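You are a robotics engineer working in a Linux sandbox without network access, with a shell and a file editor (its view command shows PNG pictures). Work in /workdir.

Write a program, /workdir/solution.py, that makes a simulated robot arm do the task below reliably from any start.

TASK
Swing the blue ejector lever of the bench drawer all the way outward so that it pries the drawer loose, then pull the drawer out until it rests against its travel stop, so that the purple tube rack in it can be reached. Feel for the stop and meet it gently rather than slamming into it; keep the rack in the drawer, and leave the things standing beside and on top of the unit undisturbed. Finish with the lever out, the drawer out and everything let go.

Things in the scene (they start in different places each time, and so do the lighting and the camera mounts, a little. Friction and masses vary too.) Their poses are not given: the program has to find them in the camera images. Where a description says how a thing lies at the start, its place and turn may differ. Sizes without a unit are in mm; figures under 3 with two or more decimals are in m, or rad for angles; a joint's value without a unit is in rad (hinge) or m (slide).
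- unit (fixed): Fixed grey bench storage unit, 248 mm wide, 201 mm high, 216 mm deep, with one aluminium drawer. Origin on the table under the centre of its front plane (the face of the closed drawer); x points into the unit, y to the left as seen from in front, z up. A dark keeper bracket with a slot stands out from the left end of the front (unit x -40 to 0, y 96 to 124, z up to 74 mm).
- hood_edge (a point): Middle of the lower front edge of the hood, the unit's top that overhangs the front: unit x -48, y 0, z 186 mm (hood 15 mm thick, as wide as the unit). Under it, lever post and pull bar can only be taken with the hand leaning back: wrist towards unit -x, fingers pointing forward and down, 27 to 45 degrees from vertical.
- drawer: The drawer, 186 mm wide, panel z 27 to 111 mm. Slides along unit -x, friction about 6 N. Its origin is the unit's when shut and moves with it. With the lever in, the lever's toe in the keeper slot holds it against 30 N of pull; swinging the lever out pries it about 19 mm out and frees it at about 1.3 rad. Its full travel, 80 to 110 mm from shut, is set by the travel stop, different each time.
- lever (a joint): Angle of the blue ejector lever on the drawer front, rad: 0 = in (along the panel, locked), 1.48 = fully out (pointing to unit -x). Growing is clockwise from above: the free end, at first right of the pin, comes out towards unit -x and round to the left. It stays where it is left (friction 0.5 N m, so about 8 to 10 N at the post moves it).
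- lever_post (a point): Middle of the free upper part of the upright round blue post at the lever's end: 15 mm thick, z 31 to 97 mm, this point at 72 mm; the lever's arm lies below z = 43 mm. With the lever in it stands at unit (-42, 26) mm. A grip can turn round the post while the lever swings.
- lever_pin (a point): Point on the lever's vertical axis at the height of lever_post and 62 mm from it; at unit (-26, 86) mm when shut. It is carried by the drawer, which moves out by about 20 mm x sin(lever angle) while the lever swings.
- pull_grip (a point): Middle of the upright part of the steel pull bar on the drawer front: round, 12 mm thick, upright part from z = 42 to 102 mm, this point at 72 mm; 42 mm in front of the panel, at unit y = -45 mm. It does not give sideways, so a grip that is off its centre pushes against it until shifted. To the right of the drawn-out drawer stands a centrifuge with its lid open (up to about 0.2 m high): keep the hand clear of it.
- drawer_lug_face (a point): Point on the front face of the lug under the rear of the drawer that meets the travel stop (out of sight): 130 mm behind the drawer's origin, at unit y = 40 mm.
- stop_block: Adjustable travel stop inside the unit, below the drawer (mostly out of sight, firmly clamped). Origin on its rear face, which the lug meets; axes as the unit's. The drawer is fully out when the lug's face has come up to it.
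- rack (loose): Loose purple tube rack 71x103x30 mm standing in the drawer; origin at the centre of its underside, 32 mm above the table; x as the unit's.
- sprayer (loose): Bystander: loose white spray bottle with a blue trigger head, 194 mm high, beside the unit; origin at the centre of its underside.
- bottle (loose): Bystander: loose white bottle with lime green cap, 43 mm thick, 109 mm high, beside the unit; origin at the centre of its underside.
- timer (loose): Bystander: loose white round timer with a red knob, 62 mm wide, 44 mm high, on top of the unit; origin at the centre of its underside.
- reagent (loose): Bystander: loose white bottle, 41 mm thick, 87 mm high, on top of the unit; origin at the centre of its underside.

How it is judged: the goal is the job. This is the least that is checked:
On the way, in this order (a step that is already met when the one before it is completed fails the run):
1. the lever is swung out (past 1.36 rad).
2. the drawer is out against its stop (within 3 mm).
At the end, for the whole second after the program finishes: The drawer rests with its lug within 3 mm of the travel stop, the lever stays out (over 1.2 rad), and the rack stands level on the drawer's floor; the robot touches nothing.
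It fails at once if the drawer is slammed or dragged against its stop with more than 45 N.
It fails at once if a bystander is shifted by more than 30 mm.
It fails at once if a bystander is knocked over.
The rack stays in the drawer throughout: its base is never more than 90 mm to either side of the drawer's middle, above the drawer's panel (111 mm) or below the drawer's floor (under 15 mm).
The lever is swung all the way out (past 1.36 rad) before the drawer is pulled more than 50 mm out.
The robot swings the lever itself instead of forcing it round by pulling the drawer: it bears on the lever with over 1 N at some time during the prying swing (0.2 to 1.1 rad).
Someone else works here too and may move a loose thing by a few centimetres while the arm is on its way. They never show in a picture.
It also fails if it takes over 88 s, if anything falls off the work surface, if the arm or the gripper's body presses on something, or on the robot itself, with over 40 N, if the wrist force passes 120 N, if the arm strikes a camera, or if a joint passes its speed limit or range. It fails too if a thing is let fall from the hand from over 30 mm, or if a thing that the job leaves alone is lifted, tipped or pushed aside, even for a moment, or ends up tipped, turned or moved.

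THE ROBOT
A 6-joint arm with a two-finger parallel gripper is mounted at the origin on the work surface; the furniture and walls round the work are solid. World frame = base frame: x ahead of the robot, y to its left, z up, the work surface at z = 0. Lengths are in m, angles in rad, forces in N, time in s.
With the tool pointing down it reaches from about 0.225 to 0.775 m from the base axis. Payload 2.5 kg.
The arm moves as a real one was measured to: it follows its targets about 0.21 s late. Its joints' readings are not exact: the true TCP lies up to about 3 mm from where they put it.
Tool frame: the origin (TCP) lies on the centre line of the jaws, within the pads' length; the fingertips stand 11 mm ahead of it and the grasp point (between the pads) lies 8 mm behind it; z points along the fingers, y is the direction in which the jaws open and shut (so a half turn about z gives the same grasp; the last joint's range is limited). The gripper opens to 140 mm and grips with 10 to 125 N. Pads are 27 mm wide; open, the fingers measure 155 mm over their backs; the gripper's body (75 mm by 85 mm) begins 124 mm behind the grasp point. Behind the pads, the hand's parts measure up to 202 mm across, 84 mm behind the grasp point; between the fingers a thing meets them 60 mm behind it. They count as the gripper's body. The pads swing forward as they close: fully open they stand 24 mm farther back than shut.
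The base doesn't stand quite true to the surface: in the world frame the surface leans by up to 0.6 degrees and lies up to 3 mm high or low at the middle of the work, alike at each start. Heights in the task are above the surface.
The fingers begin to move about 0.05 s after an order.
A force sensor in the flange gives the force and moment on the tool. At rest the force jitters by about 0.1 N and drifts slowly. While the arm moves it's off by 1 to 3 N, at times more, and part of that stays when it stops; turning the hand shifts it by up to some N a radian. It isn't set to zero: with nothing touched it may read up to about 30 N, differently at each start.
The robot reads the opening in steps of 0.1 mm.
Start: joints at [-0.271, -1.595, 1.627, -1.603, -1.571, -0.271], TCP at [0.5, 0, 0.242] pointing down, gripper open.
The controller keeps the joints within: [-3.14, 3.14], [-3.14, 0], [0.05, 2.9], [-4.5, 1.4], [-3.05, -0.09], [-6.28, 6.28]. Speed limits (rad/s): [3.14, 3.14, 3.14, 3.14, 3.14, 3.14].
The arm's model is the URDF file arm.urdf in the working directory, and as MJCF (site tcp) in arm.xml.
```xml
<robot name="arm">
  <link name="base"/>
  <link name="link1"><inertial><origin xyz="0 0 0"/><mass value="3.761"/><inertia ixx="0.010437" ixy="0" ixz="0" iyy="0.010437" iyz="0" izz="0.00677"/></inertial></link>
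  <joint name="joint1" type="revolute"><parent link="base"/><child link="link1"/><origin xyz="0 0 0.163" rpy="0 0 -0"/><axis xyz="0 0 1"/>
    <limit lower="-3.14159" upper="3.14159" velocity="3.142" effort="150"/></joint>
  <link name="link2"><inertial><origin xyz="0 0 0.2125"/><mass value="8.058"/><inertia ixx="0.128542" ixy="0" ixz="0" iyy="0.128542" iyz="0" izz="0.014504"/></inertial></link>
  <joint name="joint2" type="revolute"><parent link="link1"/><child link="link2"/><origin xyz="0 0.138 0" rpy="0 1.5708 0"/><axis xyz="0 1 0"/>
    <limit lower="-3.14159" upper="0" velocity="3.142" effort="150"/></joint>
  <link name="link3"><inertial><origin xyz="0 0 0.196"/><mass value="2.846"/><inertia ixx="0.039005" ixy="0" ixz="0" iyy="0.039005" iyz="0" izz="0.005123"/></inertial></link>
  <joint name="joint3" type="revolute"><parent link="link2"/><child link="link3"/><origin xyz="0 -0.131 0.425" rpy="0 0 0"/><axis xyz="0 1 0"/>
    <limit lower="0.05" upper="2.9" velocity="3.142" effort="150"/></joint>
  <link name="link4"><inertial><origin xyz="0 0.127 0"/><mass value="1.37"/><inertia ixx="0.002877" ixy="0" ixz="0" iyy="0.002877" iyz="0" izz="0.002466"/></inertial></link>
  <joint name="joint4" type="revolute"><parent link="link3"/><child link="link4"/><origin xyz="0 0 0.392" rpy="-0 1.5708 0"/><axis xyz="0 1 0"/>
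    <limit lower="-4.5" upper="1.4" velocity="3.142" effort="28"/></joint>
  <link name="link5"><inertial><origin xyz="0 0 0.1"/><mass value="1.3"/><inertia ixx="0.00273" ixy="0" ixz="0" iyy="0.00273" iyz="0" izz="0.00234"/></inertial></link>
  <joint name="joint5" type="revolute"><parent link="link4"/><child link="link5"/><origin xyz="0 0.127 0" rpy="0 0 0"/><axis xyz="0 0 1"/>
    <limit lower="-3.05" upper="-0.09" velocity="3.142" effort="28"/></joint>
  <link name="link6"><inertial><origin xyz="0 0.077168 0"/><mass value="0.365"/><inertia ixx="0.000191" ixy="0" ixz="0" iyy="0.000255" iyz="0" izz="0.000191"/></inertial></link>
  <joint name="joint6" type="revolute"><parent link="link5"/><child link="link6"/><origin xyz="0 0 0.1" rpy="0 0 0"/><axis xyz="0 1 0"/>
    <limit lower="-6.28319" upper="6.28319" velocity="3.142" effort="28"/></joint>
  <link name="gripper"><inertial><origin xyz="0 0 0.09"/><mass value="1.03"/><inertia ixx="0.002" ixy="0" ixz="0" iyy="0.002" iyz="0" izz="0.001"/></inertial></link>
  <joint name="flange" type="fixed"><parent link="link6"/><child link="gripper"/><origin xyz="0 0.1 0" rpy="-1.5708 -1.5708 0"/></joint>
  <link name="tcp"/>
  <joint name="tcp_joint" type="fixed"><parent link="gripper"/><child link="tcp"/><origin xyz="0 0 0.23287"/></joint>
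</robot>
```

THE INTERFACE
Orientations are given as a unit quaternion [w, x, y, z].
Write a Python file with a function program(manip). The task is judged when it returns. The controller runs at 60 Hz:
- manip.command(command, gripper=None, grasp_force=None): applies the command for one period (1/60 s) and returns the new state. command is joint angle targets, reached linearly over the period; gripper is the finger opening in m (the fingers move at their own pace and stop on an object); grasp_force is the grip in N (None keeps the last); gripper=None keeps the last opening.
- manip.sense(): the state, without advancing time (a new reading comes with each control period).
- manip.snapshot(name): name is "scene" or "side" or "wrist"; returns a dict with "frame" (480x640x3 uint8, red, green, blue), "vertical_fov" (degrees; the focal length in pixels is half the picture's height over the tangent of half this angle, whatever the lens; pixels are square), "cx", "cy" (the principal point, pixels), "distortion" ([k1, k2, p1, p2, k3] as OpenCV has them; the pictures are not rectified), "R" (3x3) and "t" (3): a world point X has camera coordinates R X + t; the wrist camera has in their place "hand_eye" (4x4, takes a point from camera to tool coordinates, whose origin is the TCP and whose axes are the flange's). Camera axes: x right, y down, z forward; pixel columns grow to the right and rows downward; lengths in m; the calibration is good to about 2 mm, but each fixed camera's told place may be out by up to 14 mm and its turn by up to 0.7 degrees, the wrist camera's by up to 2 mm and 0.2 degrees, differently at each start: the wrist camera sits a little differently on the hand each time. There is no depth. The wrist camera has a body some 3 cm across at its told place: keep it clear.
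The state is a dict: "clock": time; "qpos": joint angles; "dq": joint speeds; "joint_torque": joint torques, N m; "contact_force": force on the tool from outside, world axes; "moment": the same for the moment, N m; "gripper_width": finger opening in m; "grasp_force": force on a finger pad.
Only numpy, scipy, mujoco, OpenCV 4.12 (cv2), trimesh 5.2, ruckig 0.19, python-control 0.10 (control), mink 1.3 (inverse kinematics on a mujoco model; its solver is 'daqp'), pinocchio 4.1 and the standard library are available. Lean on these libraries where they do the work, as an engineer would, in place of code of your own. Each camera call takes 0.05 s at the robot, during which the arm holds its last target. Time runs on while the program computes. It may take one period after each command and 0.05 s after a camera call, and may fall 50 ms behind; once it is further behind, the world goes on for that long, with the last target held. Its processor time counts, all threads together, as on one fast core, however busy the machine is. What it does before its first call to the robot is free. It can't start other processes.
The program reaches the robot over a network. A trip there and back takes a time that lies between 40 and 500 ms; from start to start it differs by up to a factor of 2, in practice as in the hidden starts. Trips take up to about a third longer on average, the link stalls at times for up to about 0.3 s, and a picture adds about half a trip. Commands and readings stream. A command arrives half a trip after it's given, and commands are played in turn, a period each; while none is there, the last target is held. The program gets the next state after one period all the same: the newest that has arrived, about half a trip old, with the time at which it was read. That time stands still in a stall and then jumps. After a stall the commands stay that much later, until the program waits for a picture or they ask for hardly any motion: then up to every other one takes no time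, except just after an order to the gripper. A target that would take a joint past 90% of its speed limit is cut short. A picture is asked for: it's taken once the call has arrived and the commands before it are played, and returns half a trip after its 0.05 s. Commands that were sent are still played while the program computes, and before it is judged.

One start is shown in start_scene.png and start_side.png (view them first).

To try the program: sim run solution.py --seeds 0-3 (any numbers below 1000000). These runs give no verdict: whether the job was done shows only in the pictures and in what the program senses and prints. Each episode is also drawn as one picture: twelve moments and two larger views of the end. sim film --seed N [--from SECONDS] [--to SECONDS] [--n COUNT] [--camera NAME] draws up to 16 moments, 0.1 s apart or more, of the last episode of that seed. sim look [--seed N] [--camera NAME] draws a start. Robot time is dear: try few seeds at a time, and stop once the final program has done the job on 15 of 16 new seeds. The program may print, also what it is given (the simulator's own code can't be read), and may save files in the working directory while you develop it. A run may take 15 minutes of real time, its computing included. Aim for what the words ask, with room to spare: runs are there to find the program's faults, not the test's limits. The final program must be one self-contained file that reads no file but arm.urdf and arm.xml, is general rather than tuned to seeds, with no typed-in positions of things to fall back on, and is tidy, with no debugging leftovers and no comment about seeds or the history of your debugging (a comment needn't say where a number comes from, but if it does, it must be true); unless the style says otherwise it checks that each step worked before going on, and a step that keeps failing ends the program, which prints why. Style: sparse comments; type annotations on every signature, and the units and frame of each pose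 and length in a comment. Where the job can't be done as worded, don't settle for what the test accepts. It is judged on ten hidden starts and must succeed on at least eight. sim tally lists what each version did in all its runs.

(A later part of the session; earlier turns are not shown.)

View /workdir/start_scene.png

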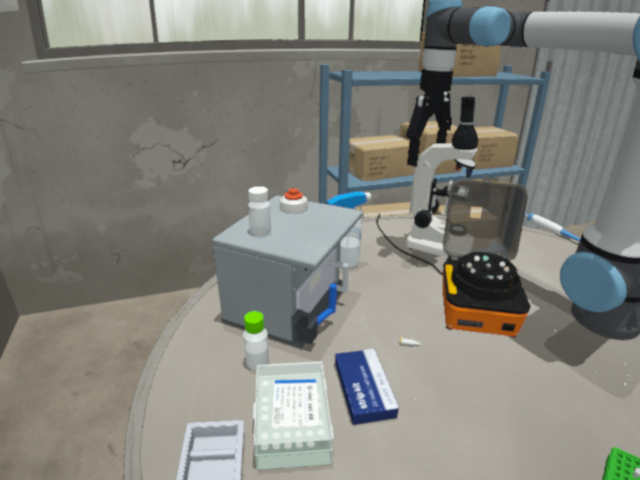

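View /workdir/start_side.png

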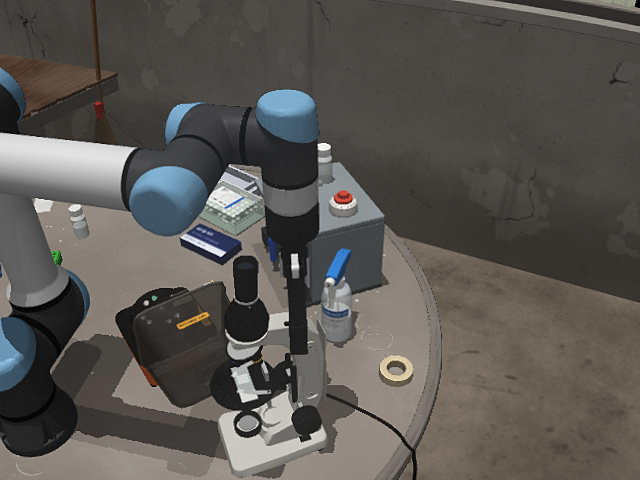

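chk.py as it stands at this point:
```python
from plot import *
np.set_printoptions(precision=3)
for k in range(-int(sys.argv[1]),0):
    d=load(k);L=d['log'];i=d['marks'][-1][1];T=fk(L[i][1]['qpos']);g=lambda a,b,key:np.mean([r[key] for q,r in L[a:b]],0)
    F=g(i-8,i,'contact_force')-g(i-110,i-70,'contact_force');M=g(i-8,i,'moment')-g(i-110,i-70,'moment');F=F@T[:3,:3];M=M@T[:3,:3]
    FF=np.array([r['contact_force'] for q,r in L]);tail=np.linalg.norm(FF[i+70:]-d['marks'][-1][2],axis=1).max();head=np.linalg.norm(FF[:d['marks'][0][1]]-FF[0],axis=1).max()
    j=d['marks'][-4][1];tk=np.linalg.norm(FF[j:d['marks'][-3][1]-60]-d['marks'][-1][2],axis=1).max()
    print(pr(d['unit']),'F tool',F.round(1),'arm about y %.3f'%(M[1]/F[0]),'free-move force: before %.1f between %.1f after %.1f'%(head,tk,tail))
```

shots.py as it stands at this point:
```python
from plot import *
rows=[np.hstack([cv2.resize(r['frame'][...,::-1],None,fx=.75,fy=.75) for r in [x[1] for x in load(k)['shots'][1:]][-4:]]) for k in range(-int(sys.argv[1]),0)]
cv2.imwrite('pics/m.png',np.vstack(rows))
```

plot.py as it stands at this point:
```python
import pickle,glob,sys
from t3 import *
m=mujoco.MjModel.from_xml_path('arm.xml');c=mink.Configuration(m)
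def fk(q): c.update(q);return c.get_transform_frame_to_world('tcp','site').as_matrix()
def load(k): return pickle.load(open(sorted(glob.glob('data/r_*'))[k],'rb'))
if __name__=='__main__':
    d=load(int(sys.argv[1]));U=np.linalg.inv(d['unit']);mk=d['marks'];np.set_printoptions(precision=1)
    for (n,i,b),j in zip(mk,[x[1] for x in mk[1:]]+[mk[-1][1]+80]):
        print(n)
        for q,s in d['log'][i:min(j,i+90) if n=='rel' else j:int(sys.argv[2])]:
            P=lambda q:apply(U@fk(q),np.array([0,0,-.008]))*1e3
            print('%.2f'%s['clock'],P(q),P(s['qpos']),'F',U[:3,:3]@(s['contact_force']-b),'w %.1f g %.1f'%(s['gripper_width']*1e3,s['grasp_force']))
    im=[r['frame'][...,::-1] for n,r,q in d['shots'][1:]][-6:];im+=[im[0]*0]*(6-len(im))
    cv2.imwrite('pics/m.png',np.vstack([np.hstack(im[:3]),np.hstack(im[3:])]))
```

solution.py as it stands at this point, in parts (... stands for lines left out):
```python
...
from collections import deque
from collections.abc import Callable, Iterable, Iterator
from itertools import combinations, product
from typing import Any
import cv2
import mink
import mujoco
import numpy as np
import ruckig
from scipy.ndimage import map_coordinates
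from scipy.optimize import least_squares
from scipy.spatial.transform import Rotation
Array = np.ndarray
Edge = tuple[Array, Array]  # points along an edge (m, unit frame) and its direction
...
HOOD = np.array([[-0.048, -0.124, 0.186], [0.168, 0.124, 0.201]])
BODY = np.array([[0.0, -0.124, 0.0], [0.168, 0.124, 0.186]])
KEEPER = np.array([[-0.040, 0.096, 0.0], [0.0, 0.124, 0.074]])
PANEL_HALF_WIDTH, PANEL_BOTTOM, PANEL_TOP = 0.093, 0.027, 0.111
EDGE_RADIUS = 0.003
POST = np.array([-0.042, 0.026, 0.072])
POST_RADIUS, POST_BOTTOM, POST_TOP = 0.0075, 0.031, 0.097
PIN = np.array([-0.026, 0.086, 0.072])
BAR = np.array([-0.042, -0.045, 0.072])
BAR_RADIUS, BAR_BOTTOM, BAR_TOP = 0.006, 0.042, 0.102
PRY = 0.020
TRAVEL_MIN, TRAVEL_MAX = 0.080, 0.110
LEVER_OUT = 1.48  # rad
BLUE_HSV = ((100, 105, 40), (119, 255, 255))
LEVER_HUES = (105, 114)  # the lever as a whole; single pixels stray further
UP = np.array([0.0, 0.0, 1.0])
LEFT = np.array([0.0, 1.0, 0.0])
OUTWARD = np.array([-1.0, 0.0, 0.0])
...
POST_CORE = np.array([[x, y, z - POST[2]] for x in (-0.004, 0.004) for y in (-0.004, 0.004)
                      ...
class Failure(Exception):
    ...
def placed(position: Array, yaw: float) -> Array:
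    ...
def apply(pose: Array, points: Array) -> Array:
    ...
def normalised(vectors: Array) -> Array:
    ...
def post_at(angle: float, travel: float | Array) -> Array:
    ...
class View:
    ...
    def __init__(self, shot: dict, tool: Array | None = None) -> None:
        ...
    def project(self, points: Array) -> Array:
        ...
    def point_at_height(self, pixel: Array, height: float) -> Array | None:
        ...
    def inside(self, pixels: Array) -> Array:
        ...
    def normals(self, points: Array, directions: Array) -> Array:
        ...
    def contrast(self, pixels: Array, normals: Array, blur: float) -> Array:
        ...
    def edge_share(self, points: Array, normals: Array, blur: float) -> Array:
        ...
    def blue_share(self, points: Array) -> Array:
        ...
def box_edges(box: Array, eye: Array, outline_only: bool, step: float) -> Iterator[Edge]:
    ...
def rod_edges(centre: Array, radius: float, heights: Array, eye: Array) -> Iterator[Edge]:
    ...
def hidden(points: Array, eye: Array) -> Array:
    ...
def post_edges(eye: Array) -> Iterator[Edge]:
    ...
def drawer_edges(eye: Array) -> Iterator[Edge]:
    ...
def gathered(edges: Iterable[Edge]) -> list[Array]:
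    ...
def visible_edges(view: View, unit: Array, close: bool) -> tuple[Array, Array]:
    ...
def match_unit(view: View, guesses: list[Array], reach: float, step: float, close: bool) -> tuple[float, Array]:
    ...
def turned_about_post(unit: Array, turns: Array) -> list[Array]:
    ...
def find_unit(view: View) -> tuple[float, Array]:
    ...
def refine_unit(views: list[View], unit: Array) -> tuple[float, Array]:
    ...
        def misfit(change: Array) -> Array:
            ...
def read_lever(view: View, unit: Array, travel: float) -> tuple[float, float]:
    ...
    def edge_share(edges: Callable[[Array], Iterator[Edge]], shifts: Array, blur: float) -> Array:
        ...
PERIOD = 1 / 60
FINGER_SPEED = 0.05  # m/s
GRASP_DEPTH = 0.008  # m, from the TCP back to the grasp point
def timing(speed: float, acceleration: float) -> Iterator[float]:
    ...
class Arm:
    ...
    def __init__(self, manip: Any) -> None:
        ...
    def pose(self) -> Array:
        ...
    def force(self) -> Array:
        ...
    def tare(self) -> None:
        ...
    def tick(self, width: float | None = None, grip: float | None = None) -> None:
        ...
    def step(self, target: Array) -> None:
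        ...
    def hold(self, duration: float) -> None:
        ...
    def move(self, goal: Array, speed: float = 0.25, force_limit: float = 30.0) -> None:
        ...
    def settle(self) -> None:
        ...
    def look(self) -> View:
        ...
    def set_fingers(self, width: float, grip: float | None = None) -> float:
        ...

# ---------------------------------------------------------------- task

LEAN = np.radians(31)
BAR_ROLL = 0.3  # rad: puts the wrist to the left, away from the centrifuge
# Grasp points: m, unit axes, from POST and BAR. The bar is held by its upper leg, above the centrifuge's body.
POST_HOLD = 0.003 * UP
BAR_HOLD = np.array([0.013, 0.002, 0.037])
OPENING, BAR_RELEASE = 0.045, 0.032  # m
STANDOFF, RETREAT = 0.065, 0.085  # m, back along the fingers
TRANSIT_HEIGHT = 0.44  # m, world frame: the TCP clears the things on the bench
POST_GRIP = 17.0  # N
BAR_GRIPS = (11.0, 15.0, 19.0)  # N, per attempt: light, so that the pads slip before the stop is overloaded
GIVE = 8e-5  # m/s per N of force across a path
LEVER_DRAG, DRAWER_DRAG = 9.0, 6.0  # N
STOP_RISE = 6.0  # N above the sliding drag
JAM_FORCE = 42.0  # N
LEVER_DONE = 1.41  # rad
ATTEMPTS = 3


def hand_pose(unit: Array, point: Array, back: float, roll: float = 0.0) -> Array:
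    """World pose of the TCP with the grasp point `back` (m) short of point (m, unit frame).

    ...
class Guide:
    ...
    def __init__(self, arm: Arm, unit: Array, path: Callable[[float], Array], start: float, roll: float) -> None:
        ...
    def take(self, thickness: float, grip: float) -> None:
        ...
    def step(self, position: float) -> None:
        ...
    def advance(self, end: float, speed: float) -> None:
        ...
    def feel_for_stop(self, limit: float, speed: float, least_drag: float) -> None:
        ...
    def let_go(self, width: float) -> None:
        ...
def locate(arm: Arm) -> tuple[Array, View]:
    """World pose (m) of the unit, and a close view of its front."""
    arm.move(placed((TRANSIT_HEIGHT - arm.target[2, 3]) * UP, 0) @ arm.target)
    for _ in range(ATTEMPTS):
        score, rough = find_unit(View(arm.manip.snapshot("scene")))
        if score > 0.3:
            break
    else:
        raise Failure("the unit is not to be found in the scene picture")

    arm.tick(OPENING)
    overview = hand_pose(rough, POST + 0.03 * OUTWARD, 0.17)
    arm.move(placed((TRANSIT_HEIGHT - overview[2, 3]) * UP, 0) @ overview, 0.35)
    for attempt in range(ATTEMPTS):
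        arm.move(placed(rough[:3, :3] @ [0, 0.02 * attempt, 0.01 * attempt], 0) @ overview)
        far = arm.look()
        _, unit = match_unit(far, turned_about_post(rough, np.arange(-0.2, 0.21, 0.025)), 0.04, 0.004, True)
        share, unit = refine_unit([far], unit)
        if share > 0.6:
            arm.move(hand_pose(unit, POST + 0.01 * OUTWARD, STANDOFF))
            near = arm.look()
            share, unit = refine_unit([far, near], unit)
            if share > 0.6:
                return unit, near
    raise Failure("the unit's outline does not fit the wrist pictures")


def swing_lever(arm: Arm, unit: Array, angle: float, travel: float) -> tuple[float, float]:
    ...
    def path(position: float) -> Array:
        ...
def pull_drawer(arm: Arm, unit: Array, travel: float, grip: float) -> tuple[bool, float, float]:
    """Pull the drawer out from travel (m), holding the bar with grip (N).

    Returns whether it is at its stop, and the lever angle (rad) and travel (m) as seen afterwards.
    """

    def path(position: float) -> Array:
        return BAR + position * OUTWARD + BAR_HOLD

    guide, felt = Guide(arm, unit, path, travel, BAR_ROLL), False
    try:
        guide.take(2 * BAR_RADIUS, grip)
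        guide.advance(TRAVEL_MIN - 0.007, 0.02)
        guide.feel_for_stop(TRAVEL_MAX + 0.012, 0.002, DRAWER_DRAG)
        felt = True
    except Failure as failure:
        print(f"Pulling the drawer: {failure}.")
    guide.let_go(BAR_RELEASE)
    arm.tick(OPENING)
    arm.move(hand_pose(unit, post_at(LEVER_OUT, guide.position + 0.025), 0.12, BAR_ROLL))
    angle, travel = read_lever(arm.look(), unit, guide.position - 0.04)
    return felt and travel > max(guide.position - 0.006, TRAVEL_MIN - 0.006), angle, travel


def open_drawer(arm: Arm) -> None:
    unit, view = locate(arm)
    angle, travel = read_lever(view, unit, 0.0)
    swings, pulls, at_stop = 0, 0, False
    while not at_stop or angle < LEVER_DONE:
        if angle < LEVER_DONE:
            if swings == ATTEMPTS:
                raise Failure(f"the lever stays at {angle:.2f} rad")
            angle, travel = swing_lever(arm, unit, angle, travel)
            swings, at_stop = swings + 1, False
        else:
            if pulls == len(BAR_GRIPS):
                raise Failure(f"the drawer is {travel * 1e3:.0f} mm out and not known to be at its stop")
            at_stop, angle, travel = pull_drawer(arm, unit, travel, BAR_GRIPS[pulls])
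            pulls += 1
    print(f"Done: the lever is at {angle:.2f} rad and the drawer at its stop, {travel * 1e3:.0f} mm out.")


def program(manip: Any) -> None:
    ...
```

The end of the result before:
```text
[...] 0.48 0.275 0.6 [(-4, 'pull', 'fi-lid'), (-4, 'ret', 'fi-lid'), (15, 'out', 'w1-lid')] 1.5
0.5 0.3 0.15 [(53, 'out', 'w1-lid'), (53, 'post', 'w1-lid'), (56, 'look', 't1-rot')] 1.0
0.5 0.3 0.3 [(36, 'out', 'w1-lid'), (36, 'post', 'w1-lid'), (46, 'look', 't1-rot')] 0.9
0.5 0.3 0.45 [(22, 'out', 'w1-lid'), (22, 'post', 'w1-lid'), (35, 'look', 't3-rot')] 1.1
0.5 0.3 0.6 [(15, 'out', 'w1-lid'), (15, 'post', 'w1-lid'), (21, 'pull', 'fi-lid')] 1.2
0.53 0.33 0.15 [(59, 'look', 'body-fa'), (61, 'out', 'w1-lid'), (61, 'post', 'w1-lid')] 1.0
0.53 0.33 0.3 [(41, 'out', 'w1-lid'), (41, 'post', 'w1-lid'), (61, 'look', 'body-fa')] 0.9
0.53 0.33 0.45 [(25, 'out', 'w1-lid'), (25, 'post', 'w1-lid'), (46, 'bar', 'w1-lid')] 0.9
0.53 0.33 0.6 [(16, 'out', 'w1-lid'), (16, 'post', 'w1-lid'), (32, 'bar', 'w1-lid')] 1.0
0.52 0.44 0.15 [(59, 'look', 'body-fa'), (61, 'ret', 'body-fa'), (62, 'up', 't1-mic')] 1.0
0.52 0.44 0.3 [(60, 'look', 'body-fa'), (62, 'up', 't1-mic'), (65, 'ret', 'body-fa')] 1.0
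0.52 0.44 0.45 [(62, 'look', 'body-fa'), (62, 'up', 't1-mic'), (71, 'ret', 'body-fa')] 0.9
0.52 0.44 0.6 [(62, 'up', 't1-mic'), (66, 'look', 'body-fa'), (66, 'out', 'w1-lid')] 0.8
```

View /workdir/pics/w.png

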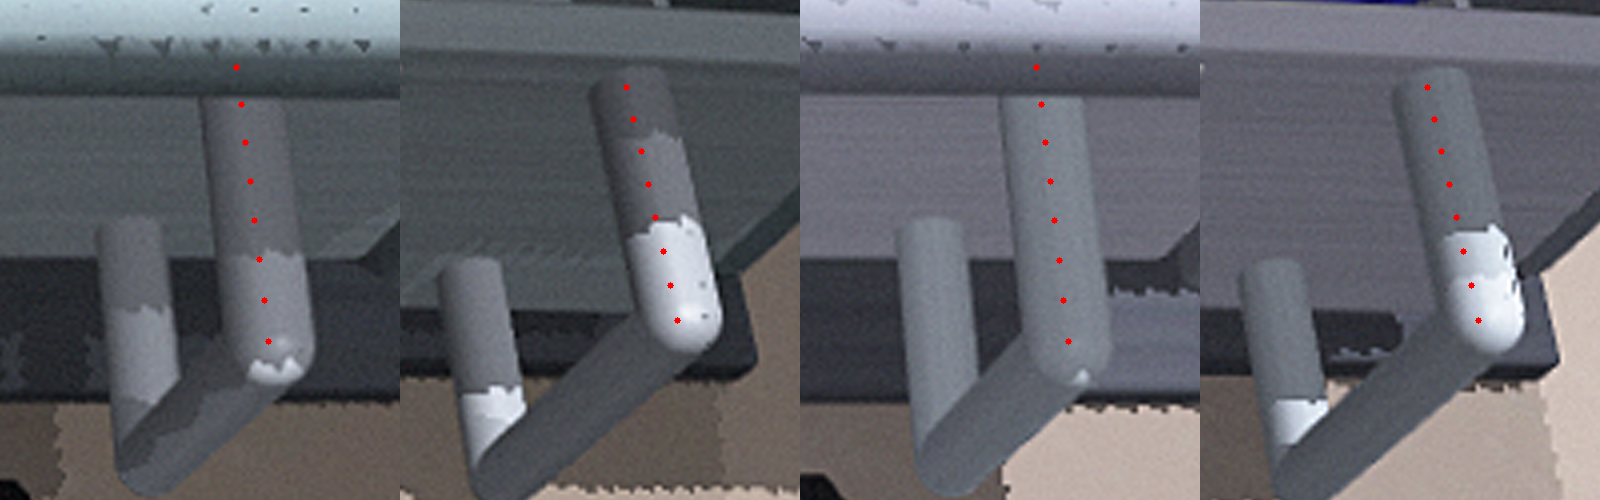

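```bash
cd /workdir; cat solution.py dev.py > try.py; sim run try.py --seeds 100,27,12,19; python chk.py 4; python shots.py 4; python - <<'E'
from plot import *
np.set_printoptions(precision=1)
for k in range(-4,0):
    d=load(k);U=np.linalg.inv(d['unit']);L=d['log'];n,i,bias=d['marks'][7];print(pr(d['unit'])*1e3)
    for q,s in L[i-50:i+50:8]: print('  %.2f'%s['clock'],apply(U@fk(s['qpos']),np.array([0,0,-.008]))*1e3,'F',U[:3,:3]@(s['contact_force']-bias),'w %.1f g %.1f'%(s['gripper_width']*1e3,s['grasp_force']))
E
```

View /workdir/pics/m.png

```text
seed 100: ran (63.14 s, 1.46 s of it while the program computed)
  peaks (forces smoothed over 0.04 s; joint_speed as a share of its limit): {'wrist_N': 23.56, 'joint_speed': 0.3}
  printed:
    find_unit 0.57 [ 0.4788  0.3179 -0.      0.2639]
    refine_unit 0.90 [ 0.4597  0.3255 -0.0052  0.2224]
    refine_unit 0.89 [ 0.4596  0.3253 -0.0048  0.2217]
    read_lever [0.008  0.0011]
       take t 13.6 pos 0.0080 peak 11.6 w 14.3 drag 0.0 [0. 0. 0.]
       advance t 21.5 pos 1.4200 peak 14.0 w 14.0 drag 10.6 [ 0.8  0.8 -0.3]
       feel_for_stop t 25.0 pos 1.5407 peak 23.3 w 14.0 drag 10.8 [1.1 0.8 0.6]
       let_go t 27.1 pos 1.5407 peak 23.2 w 45.0 drag 10.8 [1.1 0.8 0.6]
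    read_lever [1.47   0.0192]
       take t 33.0 pos 0.0192 peak 14.7 w 13.6 drag 0.0 [0. 0. 0.]
       advance t 36.5 pos 0.0730 peak 13.2 w 13.6 drag 6.5 [ 0.   1.4 -1. ]
       feel_for_stop t 57.2 pos 0.1133 peak 23.9 w 13.6 drag 6.1 [ 0.   1.1 -1.5]
       let_go t 59.0 pos 0.1133 peak 23.8 w 32.0 drag 6.1 [ 0.   1.1 -1.5]
    read_lever [1.428  0.1098]
    Done: the lever is at 1.43 rad and the drawer at its stop, 110 mm out.
seed 27: ran (63.04 s, 1.41 s of it while the program computed)
  peaks (forces smoothed over 0.04 s; joint_speed as a share of its limit): {'wrist_N': 26.24, 'joint_speed': 0.32}
  printed:
    find_unit 0.47 [ 0.4788  0.2928 -0.      0.3474]
    refine_unit 0.92 [ 0.4795  0.2759 -0.0049  0.3289]
    refine_unit 0.86 [ 0.4793  0.2757 -0.0042  0.3286]
    read_lever [0.008  0.0006]
       take t 13.6 pos 0.0080 peak 19.2 w 14.3 drag 0.0 [0. 0. 0.]
       advance t 21.5 pos 1.4200 peak 18.7 w 14.0 drag 11.0 [ 1.1  2.  -0.4]
       feel_for_stop t 25.4 pos 1.5547 peak 23.3 w 14.0 drag 11.2 [1.4 2.  0.5]
       let_go t 27.4 pos 1.5547 peak 23.3 w 45.0 drag 11.2 [1.4 2.  0.5]
    read_lever [1.48   0.0188]
       take t 33.5 pos 0.0188 peak 19.3 w 12.6 drag 0.0 [0. 0. 0.]
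       advance t 37.1 pos 0.0730 peak 16.6 w 12.6 drag 7.1 [ 0.   2.3 -1.3]
       feel_for_stop t 57.0 pos 0.1118 peak 27.3 w 12.6 drag 7.0 [ 0.   2.5 -1.9]
       let_go t 58.8 pos 0.1118 peak 27.5 w 32.0 drag 7.0 [ 0.   2.5 -1.9]
    read_lever [1.43   0.1087]
    Done: the lever is at 1.43 rad and the drawer at its stop, 109 mm out.
seed 12: ran (50.33 s, 1.4 s of it while the program computed)
  peaks (forces smoothed over 0.04 s; joint_speed as a share of its limit): {'wrist_N': 22.77, 'joint_speed': 0.26}
  printed:
    find_unit 0.56 [ 0.5301  0.3302 -0.      0.5561]
    refine_unit 0.91 [ 0.525   0.3364 -0.0036  0.5587]
    refine_unit 0.86 [ 0.5248  0.3358 -0.0026  0.559 ]
    read_lever [-0.      0.0015]
       take t 13.7 pos -0.0000 peak 6.8 w 14.3 drag 0.0 [0. 0. 0.]
       advance t 21.7 pos 1.4200 peak 12.5 w 14.0 drag 10.8 [ 0.8  0.6 -0.7]
       feel_for_stop t 25.4 pos 1.5473 peak 22.7 w 14.0 drag 11.1 [ 1.1  0.6 -0. ]
       let_go t 27.4 pos 1.5473 peak 22.6 w 45.0 drag 11.1 [ 1.1  0.6 -0. ]
    read_lever [1.464  0.0198]
       take t 33.6 pos 0.0198 peak 8.3 w 12.3 drag 0.0 [0. 0. 0.]
       advance t 37.1 pos 0.0730 peak 9.0 w 12.3 drag 6.6 [ 0.   0.7 -0.9]
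       feel_for_stop t 44.2 pos 0.0861 peak 24.0 w 12.1 drag 6.2 [ 0.   0.8 -1.4]
       let_go t 46.0 pos 0.0861 peak 23.9 w 32.0 drag 6.2 [ 0.   0.8 -1.4]
    read_lever [1.454 0.084]
    Done: the lever is at 1.45 rad and the drawer at its stop, 84 mm out.
seed 19: ran (54.63 s, 1.44 s of it while the program computed)
  peaks (forces smoothed over 0.04 s; joint_speed as a share of its limit): {'wrist_N': 24.77, 'joint_speed': 0.31}
  printed:
    find_unit 0.51 [ 0.5057  0.4496 -0.      0.2227]
    refine_unit 0.92 [ 0.5121  0.4353 -0.0043  0.2292]
    refine_unit 0.89 [ 0.5122  0.4352 -0.0042  0.2275]
    read_lever [-0.008  0.001]
       take t 14.5 pos -0.0080 peak 6.8 w 14.3 drag 0.0 [0. 0. 0.]
       advance t 22.5 pos 1.4200 peak 13.8 w 14.0 drag 11.7 [ 0.6  0.5 -0.3]
       feel_for_stop t 26.1 pos 1.5413 peak 25.2 w 14.0 drag 11.9 [1.  0.5 0.6]
       let_go t 28.2 pos 1.5413 peak 25.3 w 45.0 drag 11.9 [1.  0.5 0.6]
    read_lever [1.472  0.0198]
       take t 34.4 pos 0.0198 peak 8.0 w 12.8 drag 0.0 [0. 0. 0.]
       advance t 37.9 pos 0.0730 peak 9.1 w 12.8 drag 6.7 [ 0.   0.5 -0.7]
       feel_for_stop t 48.5 pos 0.0932 peak 25.2 w 12.7 drag 6.8 [ 0.   0.3 -1.1]
       let_go t 50.3 pos 0.0932 peak 25.4 w 32.0 drag 6.8 [ 0.   0.3 -1.1]
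    read_lever [1.438  0.0896]
    Done: the lever is at 1.44 rad and the drawer at its stop, 90 mm out.
seed 12 drawn, picture: /workdir/pics/film_25_12.png
seed 19 drawn, picture: /workdir/pics/film_25_19.png
seed 27 drawn, picture: /workdir/pics/film_25_27.png
seed 100 drawn, picture: /workdir/pics/film_25_100.png
4 run
[ 0.525  0.336 -0.003  0.559] F tool [ 8.2  0.7 16.1] arm about y 0.345 free-move force: before 3.4 between 3.4 after 4.1
[ 0.512  0.435 -0.004  0.228] F tool [ 9.3 -3.4 15.2] arm about y 0.357 free-move force: before 3.5 between 2.4 after 3.4
[ 0.46   0.325 -0.005  0.222] F tool [ 8.6 -2.7 16. ] arm about y 0.355 free-move force: before 4.4 between 3.4 after 2.6
[ 0.479  0.276 -0.004  0.329] F tool [ 9.3 -0.6 18.5] arm about y 0.354 free-move force: before 6.7 between 3.6 after 3.0
[524.8 335.8  -2.6 559. ]
  43.39 [-113.1  -42.1  108.5] F [ 6.  -0.2 -0.3] w 12.3 g 10.9
  43.52 [-113.3  -42.1  108.5] F [ 6.6 -0.7 -0.7] w 12.3 g 10.9
  43.66 [-113.5  -42.1  108.6] F [12.7 -1.5 -4.1] w 12.3 g 10.5
  43.79 [-113.7  -42.   108.6] F [14.6 -2.1 -5.2] w 12.3 g 10.7
  43.92 [-113.9  -42.1  108.7] F [17.7 -2.7 -7.2] w 12.3 g 11.2
  44.06 [-114.   -42.1  108.7] F [20.2 -3.1 -8.3] w 12.1 g 11.6
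  44.19 [-114.1  -42.1  108.7] F [21.9 -3.3 -9.2] w 12.1 g 11.8
  44.33 [-114.1  -42.1  108.7] F [21.2 -2.9 -8.7] w 12.1 g 11.9
  44.45 [-114.1  -42.1  108.6] F [20.5 -2.7 -7.2] w 12.1 g 12.0
  44.59 [-114.8  -42.2  108. ] F [ 0.1 -0.3 -1.1] w 15.9 g 0.1
  44.73 [-115.1  -42.2  107.6] F [ 0.6  0.3 -0.8] w 22.5 g 0.0
  44.85 [-115.1  -42.2  107.6] F [ 0.5  0.2 -1. ] w 28.9 g 0.0
  44.99 [-115.1  -42.3  107.6] F [ 0.8  0.1 -1.1] w 32.0 g 0.0
[512.2 435.2  -4.2 227.5]
  47.66 [-120.1  -42.7  108.8] F [ 6.5 -0.   0. ] w 12.8 g 11.2
  47.79 [-120.3  -42.7  108.8] F [ 8.7  0.2 -1.4] w 12.8 g 11.0
  47.92 [-120.4  -42.8  108.8] F [12.6  0.3 -3.6] w 12.8 g 10.6
  48.06 [-120.5  -42.8  108.8] F [16.5  0.5 -5.6] w 12.8 g 10.7
  48.19 [-120.7  -42.8  108.9] F [18.6  0.4 -6.8] w 12.8 g 11.2
  48.33 [-120.9  -42.8  108.9] F [21.3  0.6 -8.5] w 12.8 g 11.7
  48.46 [-121.   -42.8  108.9] F [23.   0.8 -9.1] w 12.7 g 11.9
  48.59 [-121.   -42.8  108.9] F [23.4  0.7 -9. ] w 12.7 g 11.9
  48.73 [-121.   -42.8  108.9] F [22.8  0.7 -8.2] w 12.7 g 12.0
  48.86 [-121.3  -42.7  108.6] F [3.9 0.8 1.4] w 14.7 g 1.3
  48.99 [-122.2  -42.7  107.9] F [ 0.7 -0.4 -0.1] w 20.9 g 0.0
  49.12 [-122.2  -42.7  107.9] F [ 0.7 -0.5 -0.2] w 26.9 g 0.0
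  49.26 [-122.2  -42.7  107.9] F [ 0.8 -0.5 -0.6] w 32.0 g 0.0
[459.6 325.3  -4.8 221.7]
  56.40 [-140.4  -41.8  108.4] F [ 6.3 -0.  -0.2] w 13.6 g 12.3
  56.53 [-140.7  -41.8  108.4] F [ 6.1  0.2 -0.1] w 13.6 g 12.3
  56.67 [-140.8  -41.8  108.5] F [12.8 -0.2 -4.4] w 13.6 g 11.7
  56.80 [-141.   -41.8  108.5] F [16.5 -0.2 -6.6] w 13.6 g 11.6
  56.93 [-141.2  -41.8  108.5] F [18.6 -0.4 -8. ] w 13.6 g 11.7
  57.07 [-141.3  -41.8  108.6] F [20.9  0.  -9.1] w 13.6 g 11.9
  57.20 [-141.4  -41.8  108.6] F [21.9 -0.3 -9.6] w 13.6 g 11.9
  57.33 [-141.3  -41.8  108.6] F [21.2  0.  -8.6] w 13.6 g 12.0
  57.47 [-141.3  -41.8  108.5] F [19.8 -0.  -7.1] w 13.6 g 12.2
  57.60 [-142.3  -41.9  107.6] F [ 0.7  0.  -0.4] w 19.3 g 0.0
  57.73 [-142.3  -41.9  107.5] F [ 0.8 -0.1 -0.3] w 25.0 g 0.0
  57.87 [-142.3  -41.9  107.5] F [ 0.4  0.1 -0.7] w 31.6 g 0.0
  58.00 [-142.3  -41.9  107.5] F [ 0.6  0.1 -0.8] w 32.0 g 0.0
[479.3 275.7  -4.2 328.6]
  56.16 [-138.8  -40.4  108. ] F [6.9 0.1 0.5] w 12.6 g 12.1
  56.29 [-139.   -40.4  108. ] F [ 6.9 -0.1  0.2] w 12.6 g 12.1
  56.43 [-139.3  -40.3  108. ] F [13.9 -1.2 -4.3] w 12.6 g 11.6
  56.57 [-139.4  -40.3  108.1] F [18.3 -2.1 -7.1] w 12.6 g 11.4
  56.70 [-139.6  -40.3  108.1] F [20.8 -2.2 -8.1] w 12.6 g 11.5
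  56.83 [-139.8  -40.3  108.2] F [23.3 -2.5 -9.8] w 12.6 g 12.0
  56.96 [-139.8  -40.4  108.2] F [ 24.9  -2.7 -10.5] w 12.6 g 12.1
  57.10 [-139.8  -40.4  108.2] F [24.7 -2.5 -9.8] w 12.6 g 12.2
  57.23 [-139.8  -40.4  108.2] F [23.2 -2.3 -8.5] w 12.6 g 12.4
  57.36 [-140.5  -40.5  107.4] F [ 0.9 -0.  -0.3] w 16.7 g 0.0
  57.49 [-140.8  -40.5  107.1] F [ 0.8  0.1 -0.3] w 23.2 g 0.0
  57.62 [-140.8  -40.5  107.1] F [ 0.7  0.1 -0.6] w 29.7 g 0.0
  57.76 [-140.8  -40.5  107.1] F [ 0.7  0.1 -0.4] w 32.0 g 0.0
```

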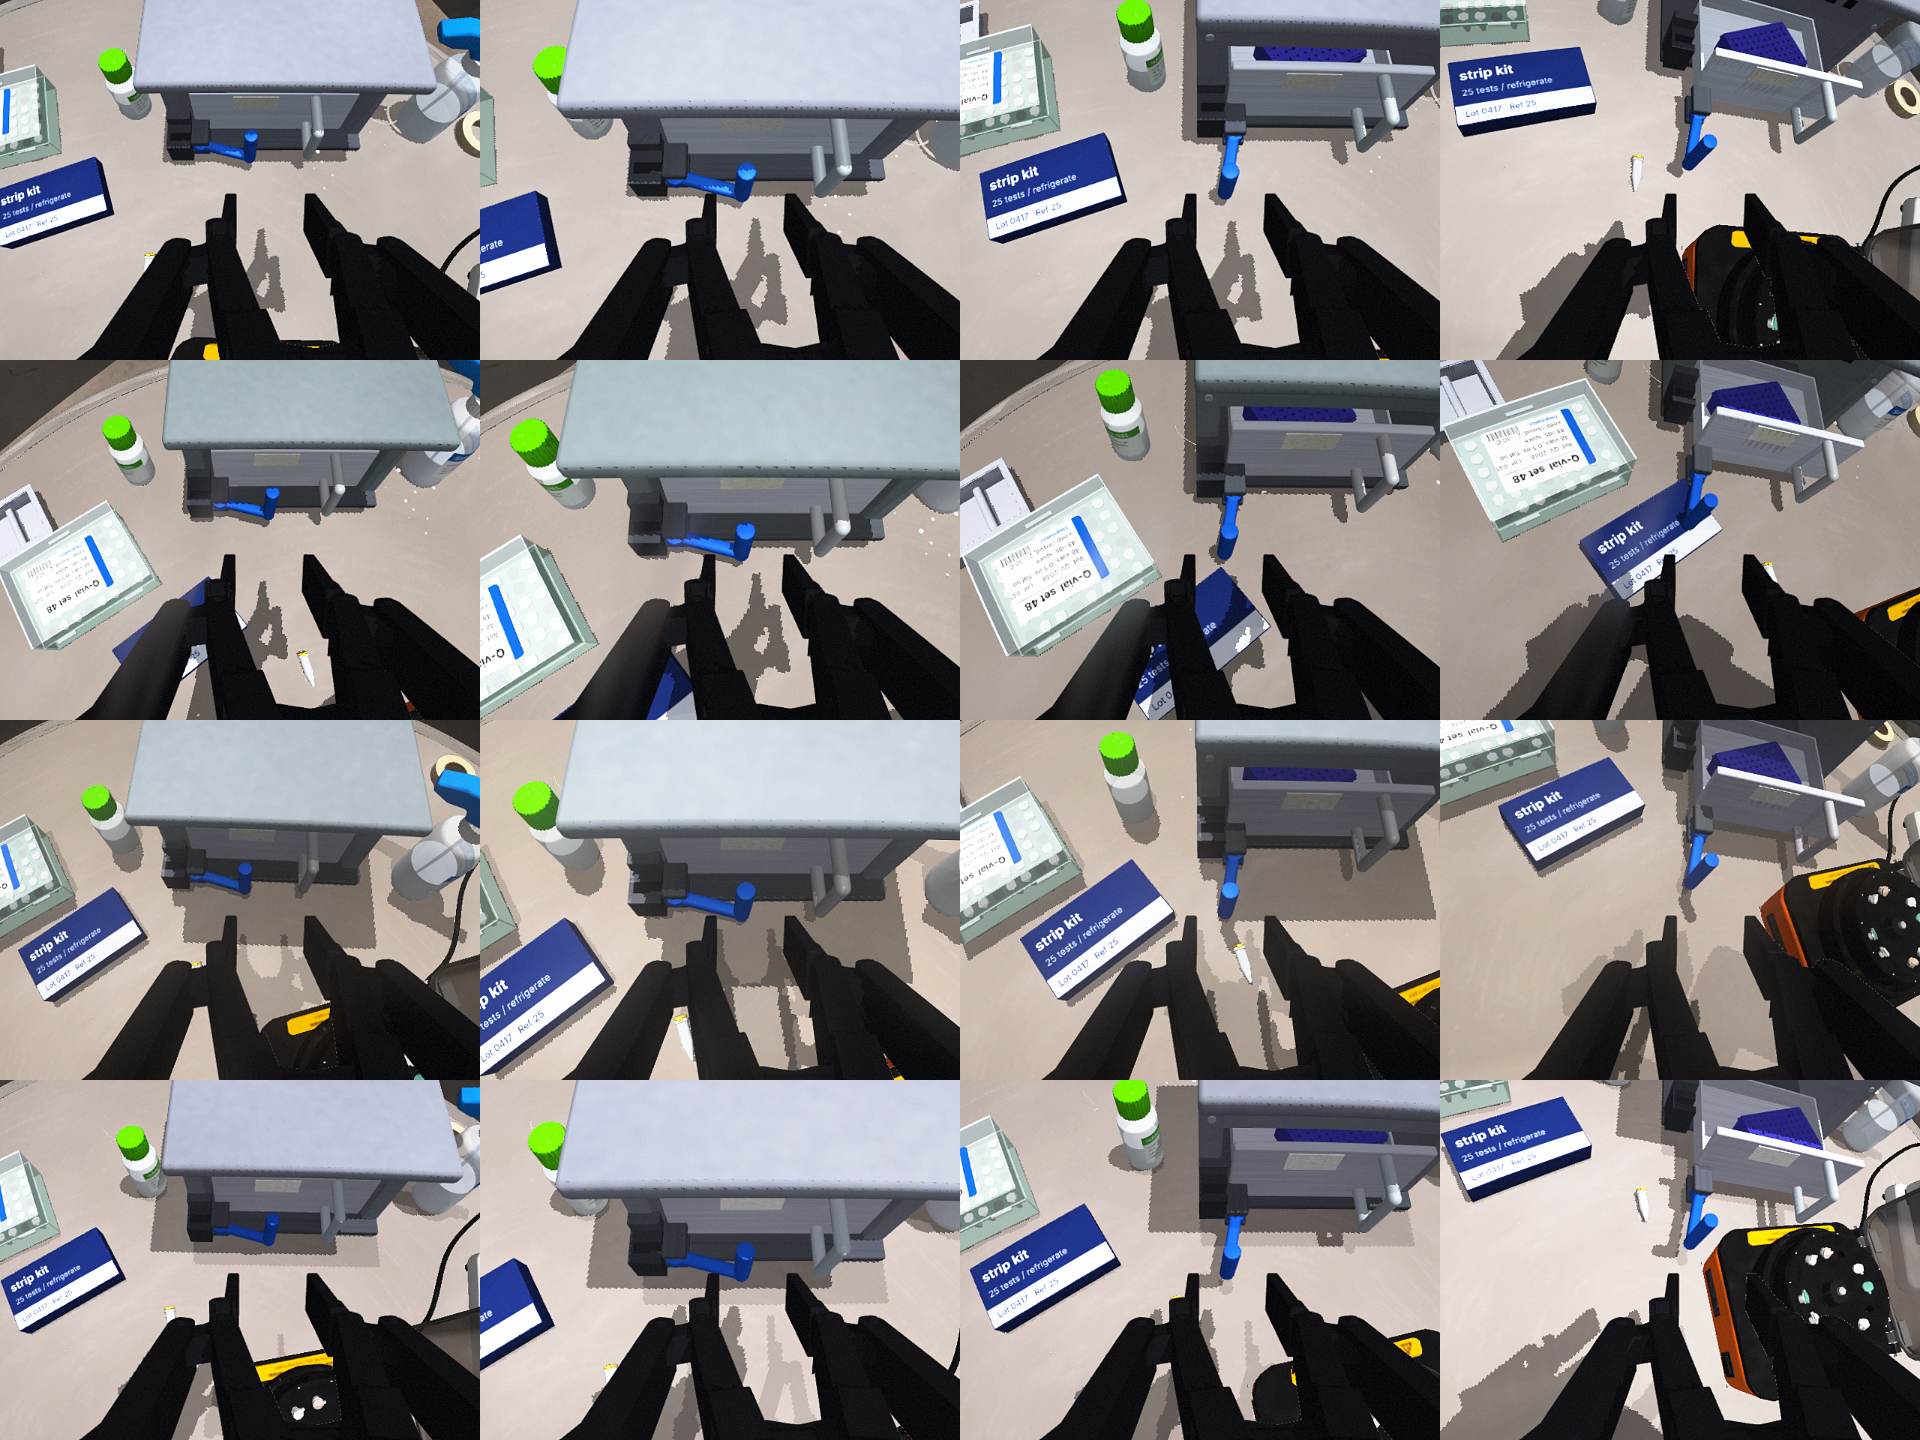

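```bash
cd /workdir; python - <<'E'
s=open('solution.py').read()
def rep(a,b):
    global s
    assert s.count(a)==1,a
    s=s.replace(a,b)
i=s.index("    swings, pulls, at_stop");j=s.index('    print(f"Done')
s=s[:i]+'''    for _ in range(ATTEMPTS):
        angle, travel = swing_lever(arm, unit, angle, travel)
        if angle > LEVER_DONE:
            break
    else:
        raise Failure(f"the lever stays at {angle:.2f} rad")
    for grip in BAR_GRIPS:
        at_stop, angle, travel = pull_drawer(arm, unit, travel, grip)
        if at_stop:
            break
    else:
        raise Failure(f"the drawer is {travel * 1e3:.0f} mm out and not known to be at its stop")
    if angle < LEVER_KEPT:
        raise Failure(f"the lever has gone back to {angle:.2f} rad")
'''+s[j:]
rep("LEVER_DONE = 1.41  # rad","LEVER_DONE, LEVER_KEPT = 1.41, 1.3  # rad, after the swing and at the end")
rep("0.002, 0.037]","0.002, 0.038]");rep("guide.position - 0.006,","guide.position - 0.007,")
open('solution.py','w').write(s)
E
awk 'length>120' solution.py; sim run solution.py --seeds 200-207 | grep -v drawn
```

```text
seed 200: ran (57.01 s, 1.27 s of it while the program computed)
  peaks (forces smoothed over 0.04 s; joint_speed as a share of its limit): {'wrist_N': 25.31, 'joint_speed': 0.29}
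  printed:
    Done: the lever is at 1.45 rad and the drawer at its stop, 98 mm out.
seed 201: ran (52.42 s, 1.26 s of it while the program computed)
  peaks (forces smoothed over 0.04 s; joint_speed as a share of its limit): {'wrist_N': 25.16, 'joint_speed': 0.34}
  printed:
    Done: the lever is at 1.43 rad and the drawer at its stop, 88 mm out.
seed 202: ran (52.04 s, 1.29 s of it while the program computed)
  peaks (forces smoothed over 0.04 s; joint_speed as a share of its limit): {'wrist_N': 22.52, 'joint_speed': 0.25}
  printed:
    Done: the lever is at 1.44 rad and the drawer at its stop, 91 mm out.
seed 203: ran (54.48 s, 1.24 s of it while the program computed)
  peaks (forces smoothed over 0.04 s; joint_speed as a share of its limit): {'wrist_N': 26.12, 'joint_speed': 0.27}
  printed:
    Done: the lever is at 1.43 rad and the drawer at its stop, 90 mm out.
seed 204: ran (52.93 s, 1.3 s of it while the program computed)
  peaks (forces smoothed over 0.04 s; joint_speed as a share of its limit): {'wrist_N': 23.13, 'joint_speed': 0.34}
  printed:
    Done: the lever is at 1.45 rad and the drawer at its stop, 92 mm out.
seed 205: ran (58.85 s, 1.26 s of it while the program computed)
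  peaks (forces smoothed over 0.04 s; joint_speed as a share of its limit): {'wrist_N': 23.04, 'joint_speed': 0.29}
  printed:
    Done: the lever is at 1.45 rad and the drawer at its stop, 104 mm out.
seed 206: ran (64.19 s, 1.31 s of it while the program computed)
  peaks (forces smoothed over 0.04 s; joint_speed as a share of its limit): {'wrist_N': 25.69, 'joint_speed': 0.3}
  printed:
    Done: the lever is at 1.45 rad and the drawer at its stop, 109 mm out.
seed 207: ran (62.39 s, 1.27 s of it while the program computed)
  peaks (forces smoothed over 0.04 s; joint_speed as a share of its limit): {'wrist_N': 24.93, 'joint_speed': 0.3}
  printed:
    Done: the lever is at 1.45 rad and the drawer at its stop, 105 mm out.
8 run
```

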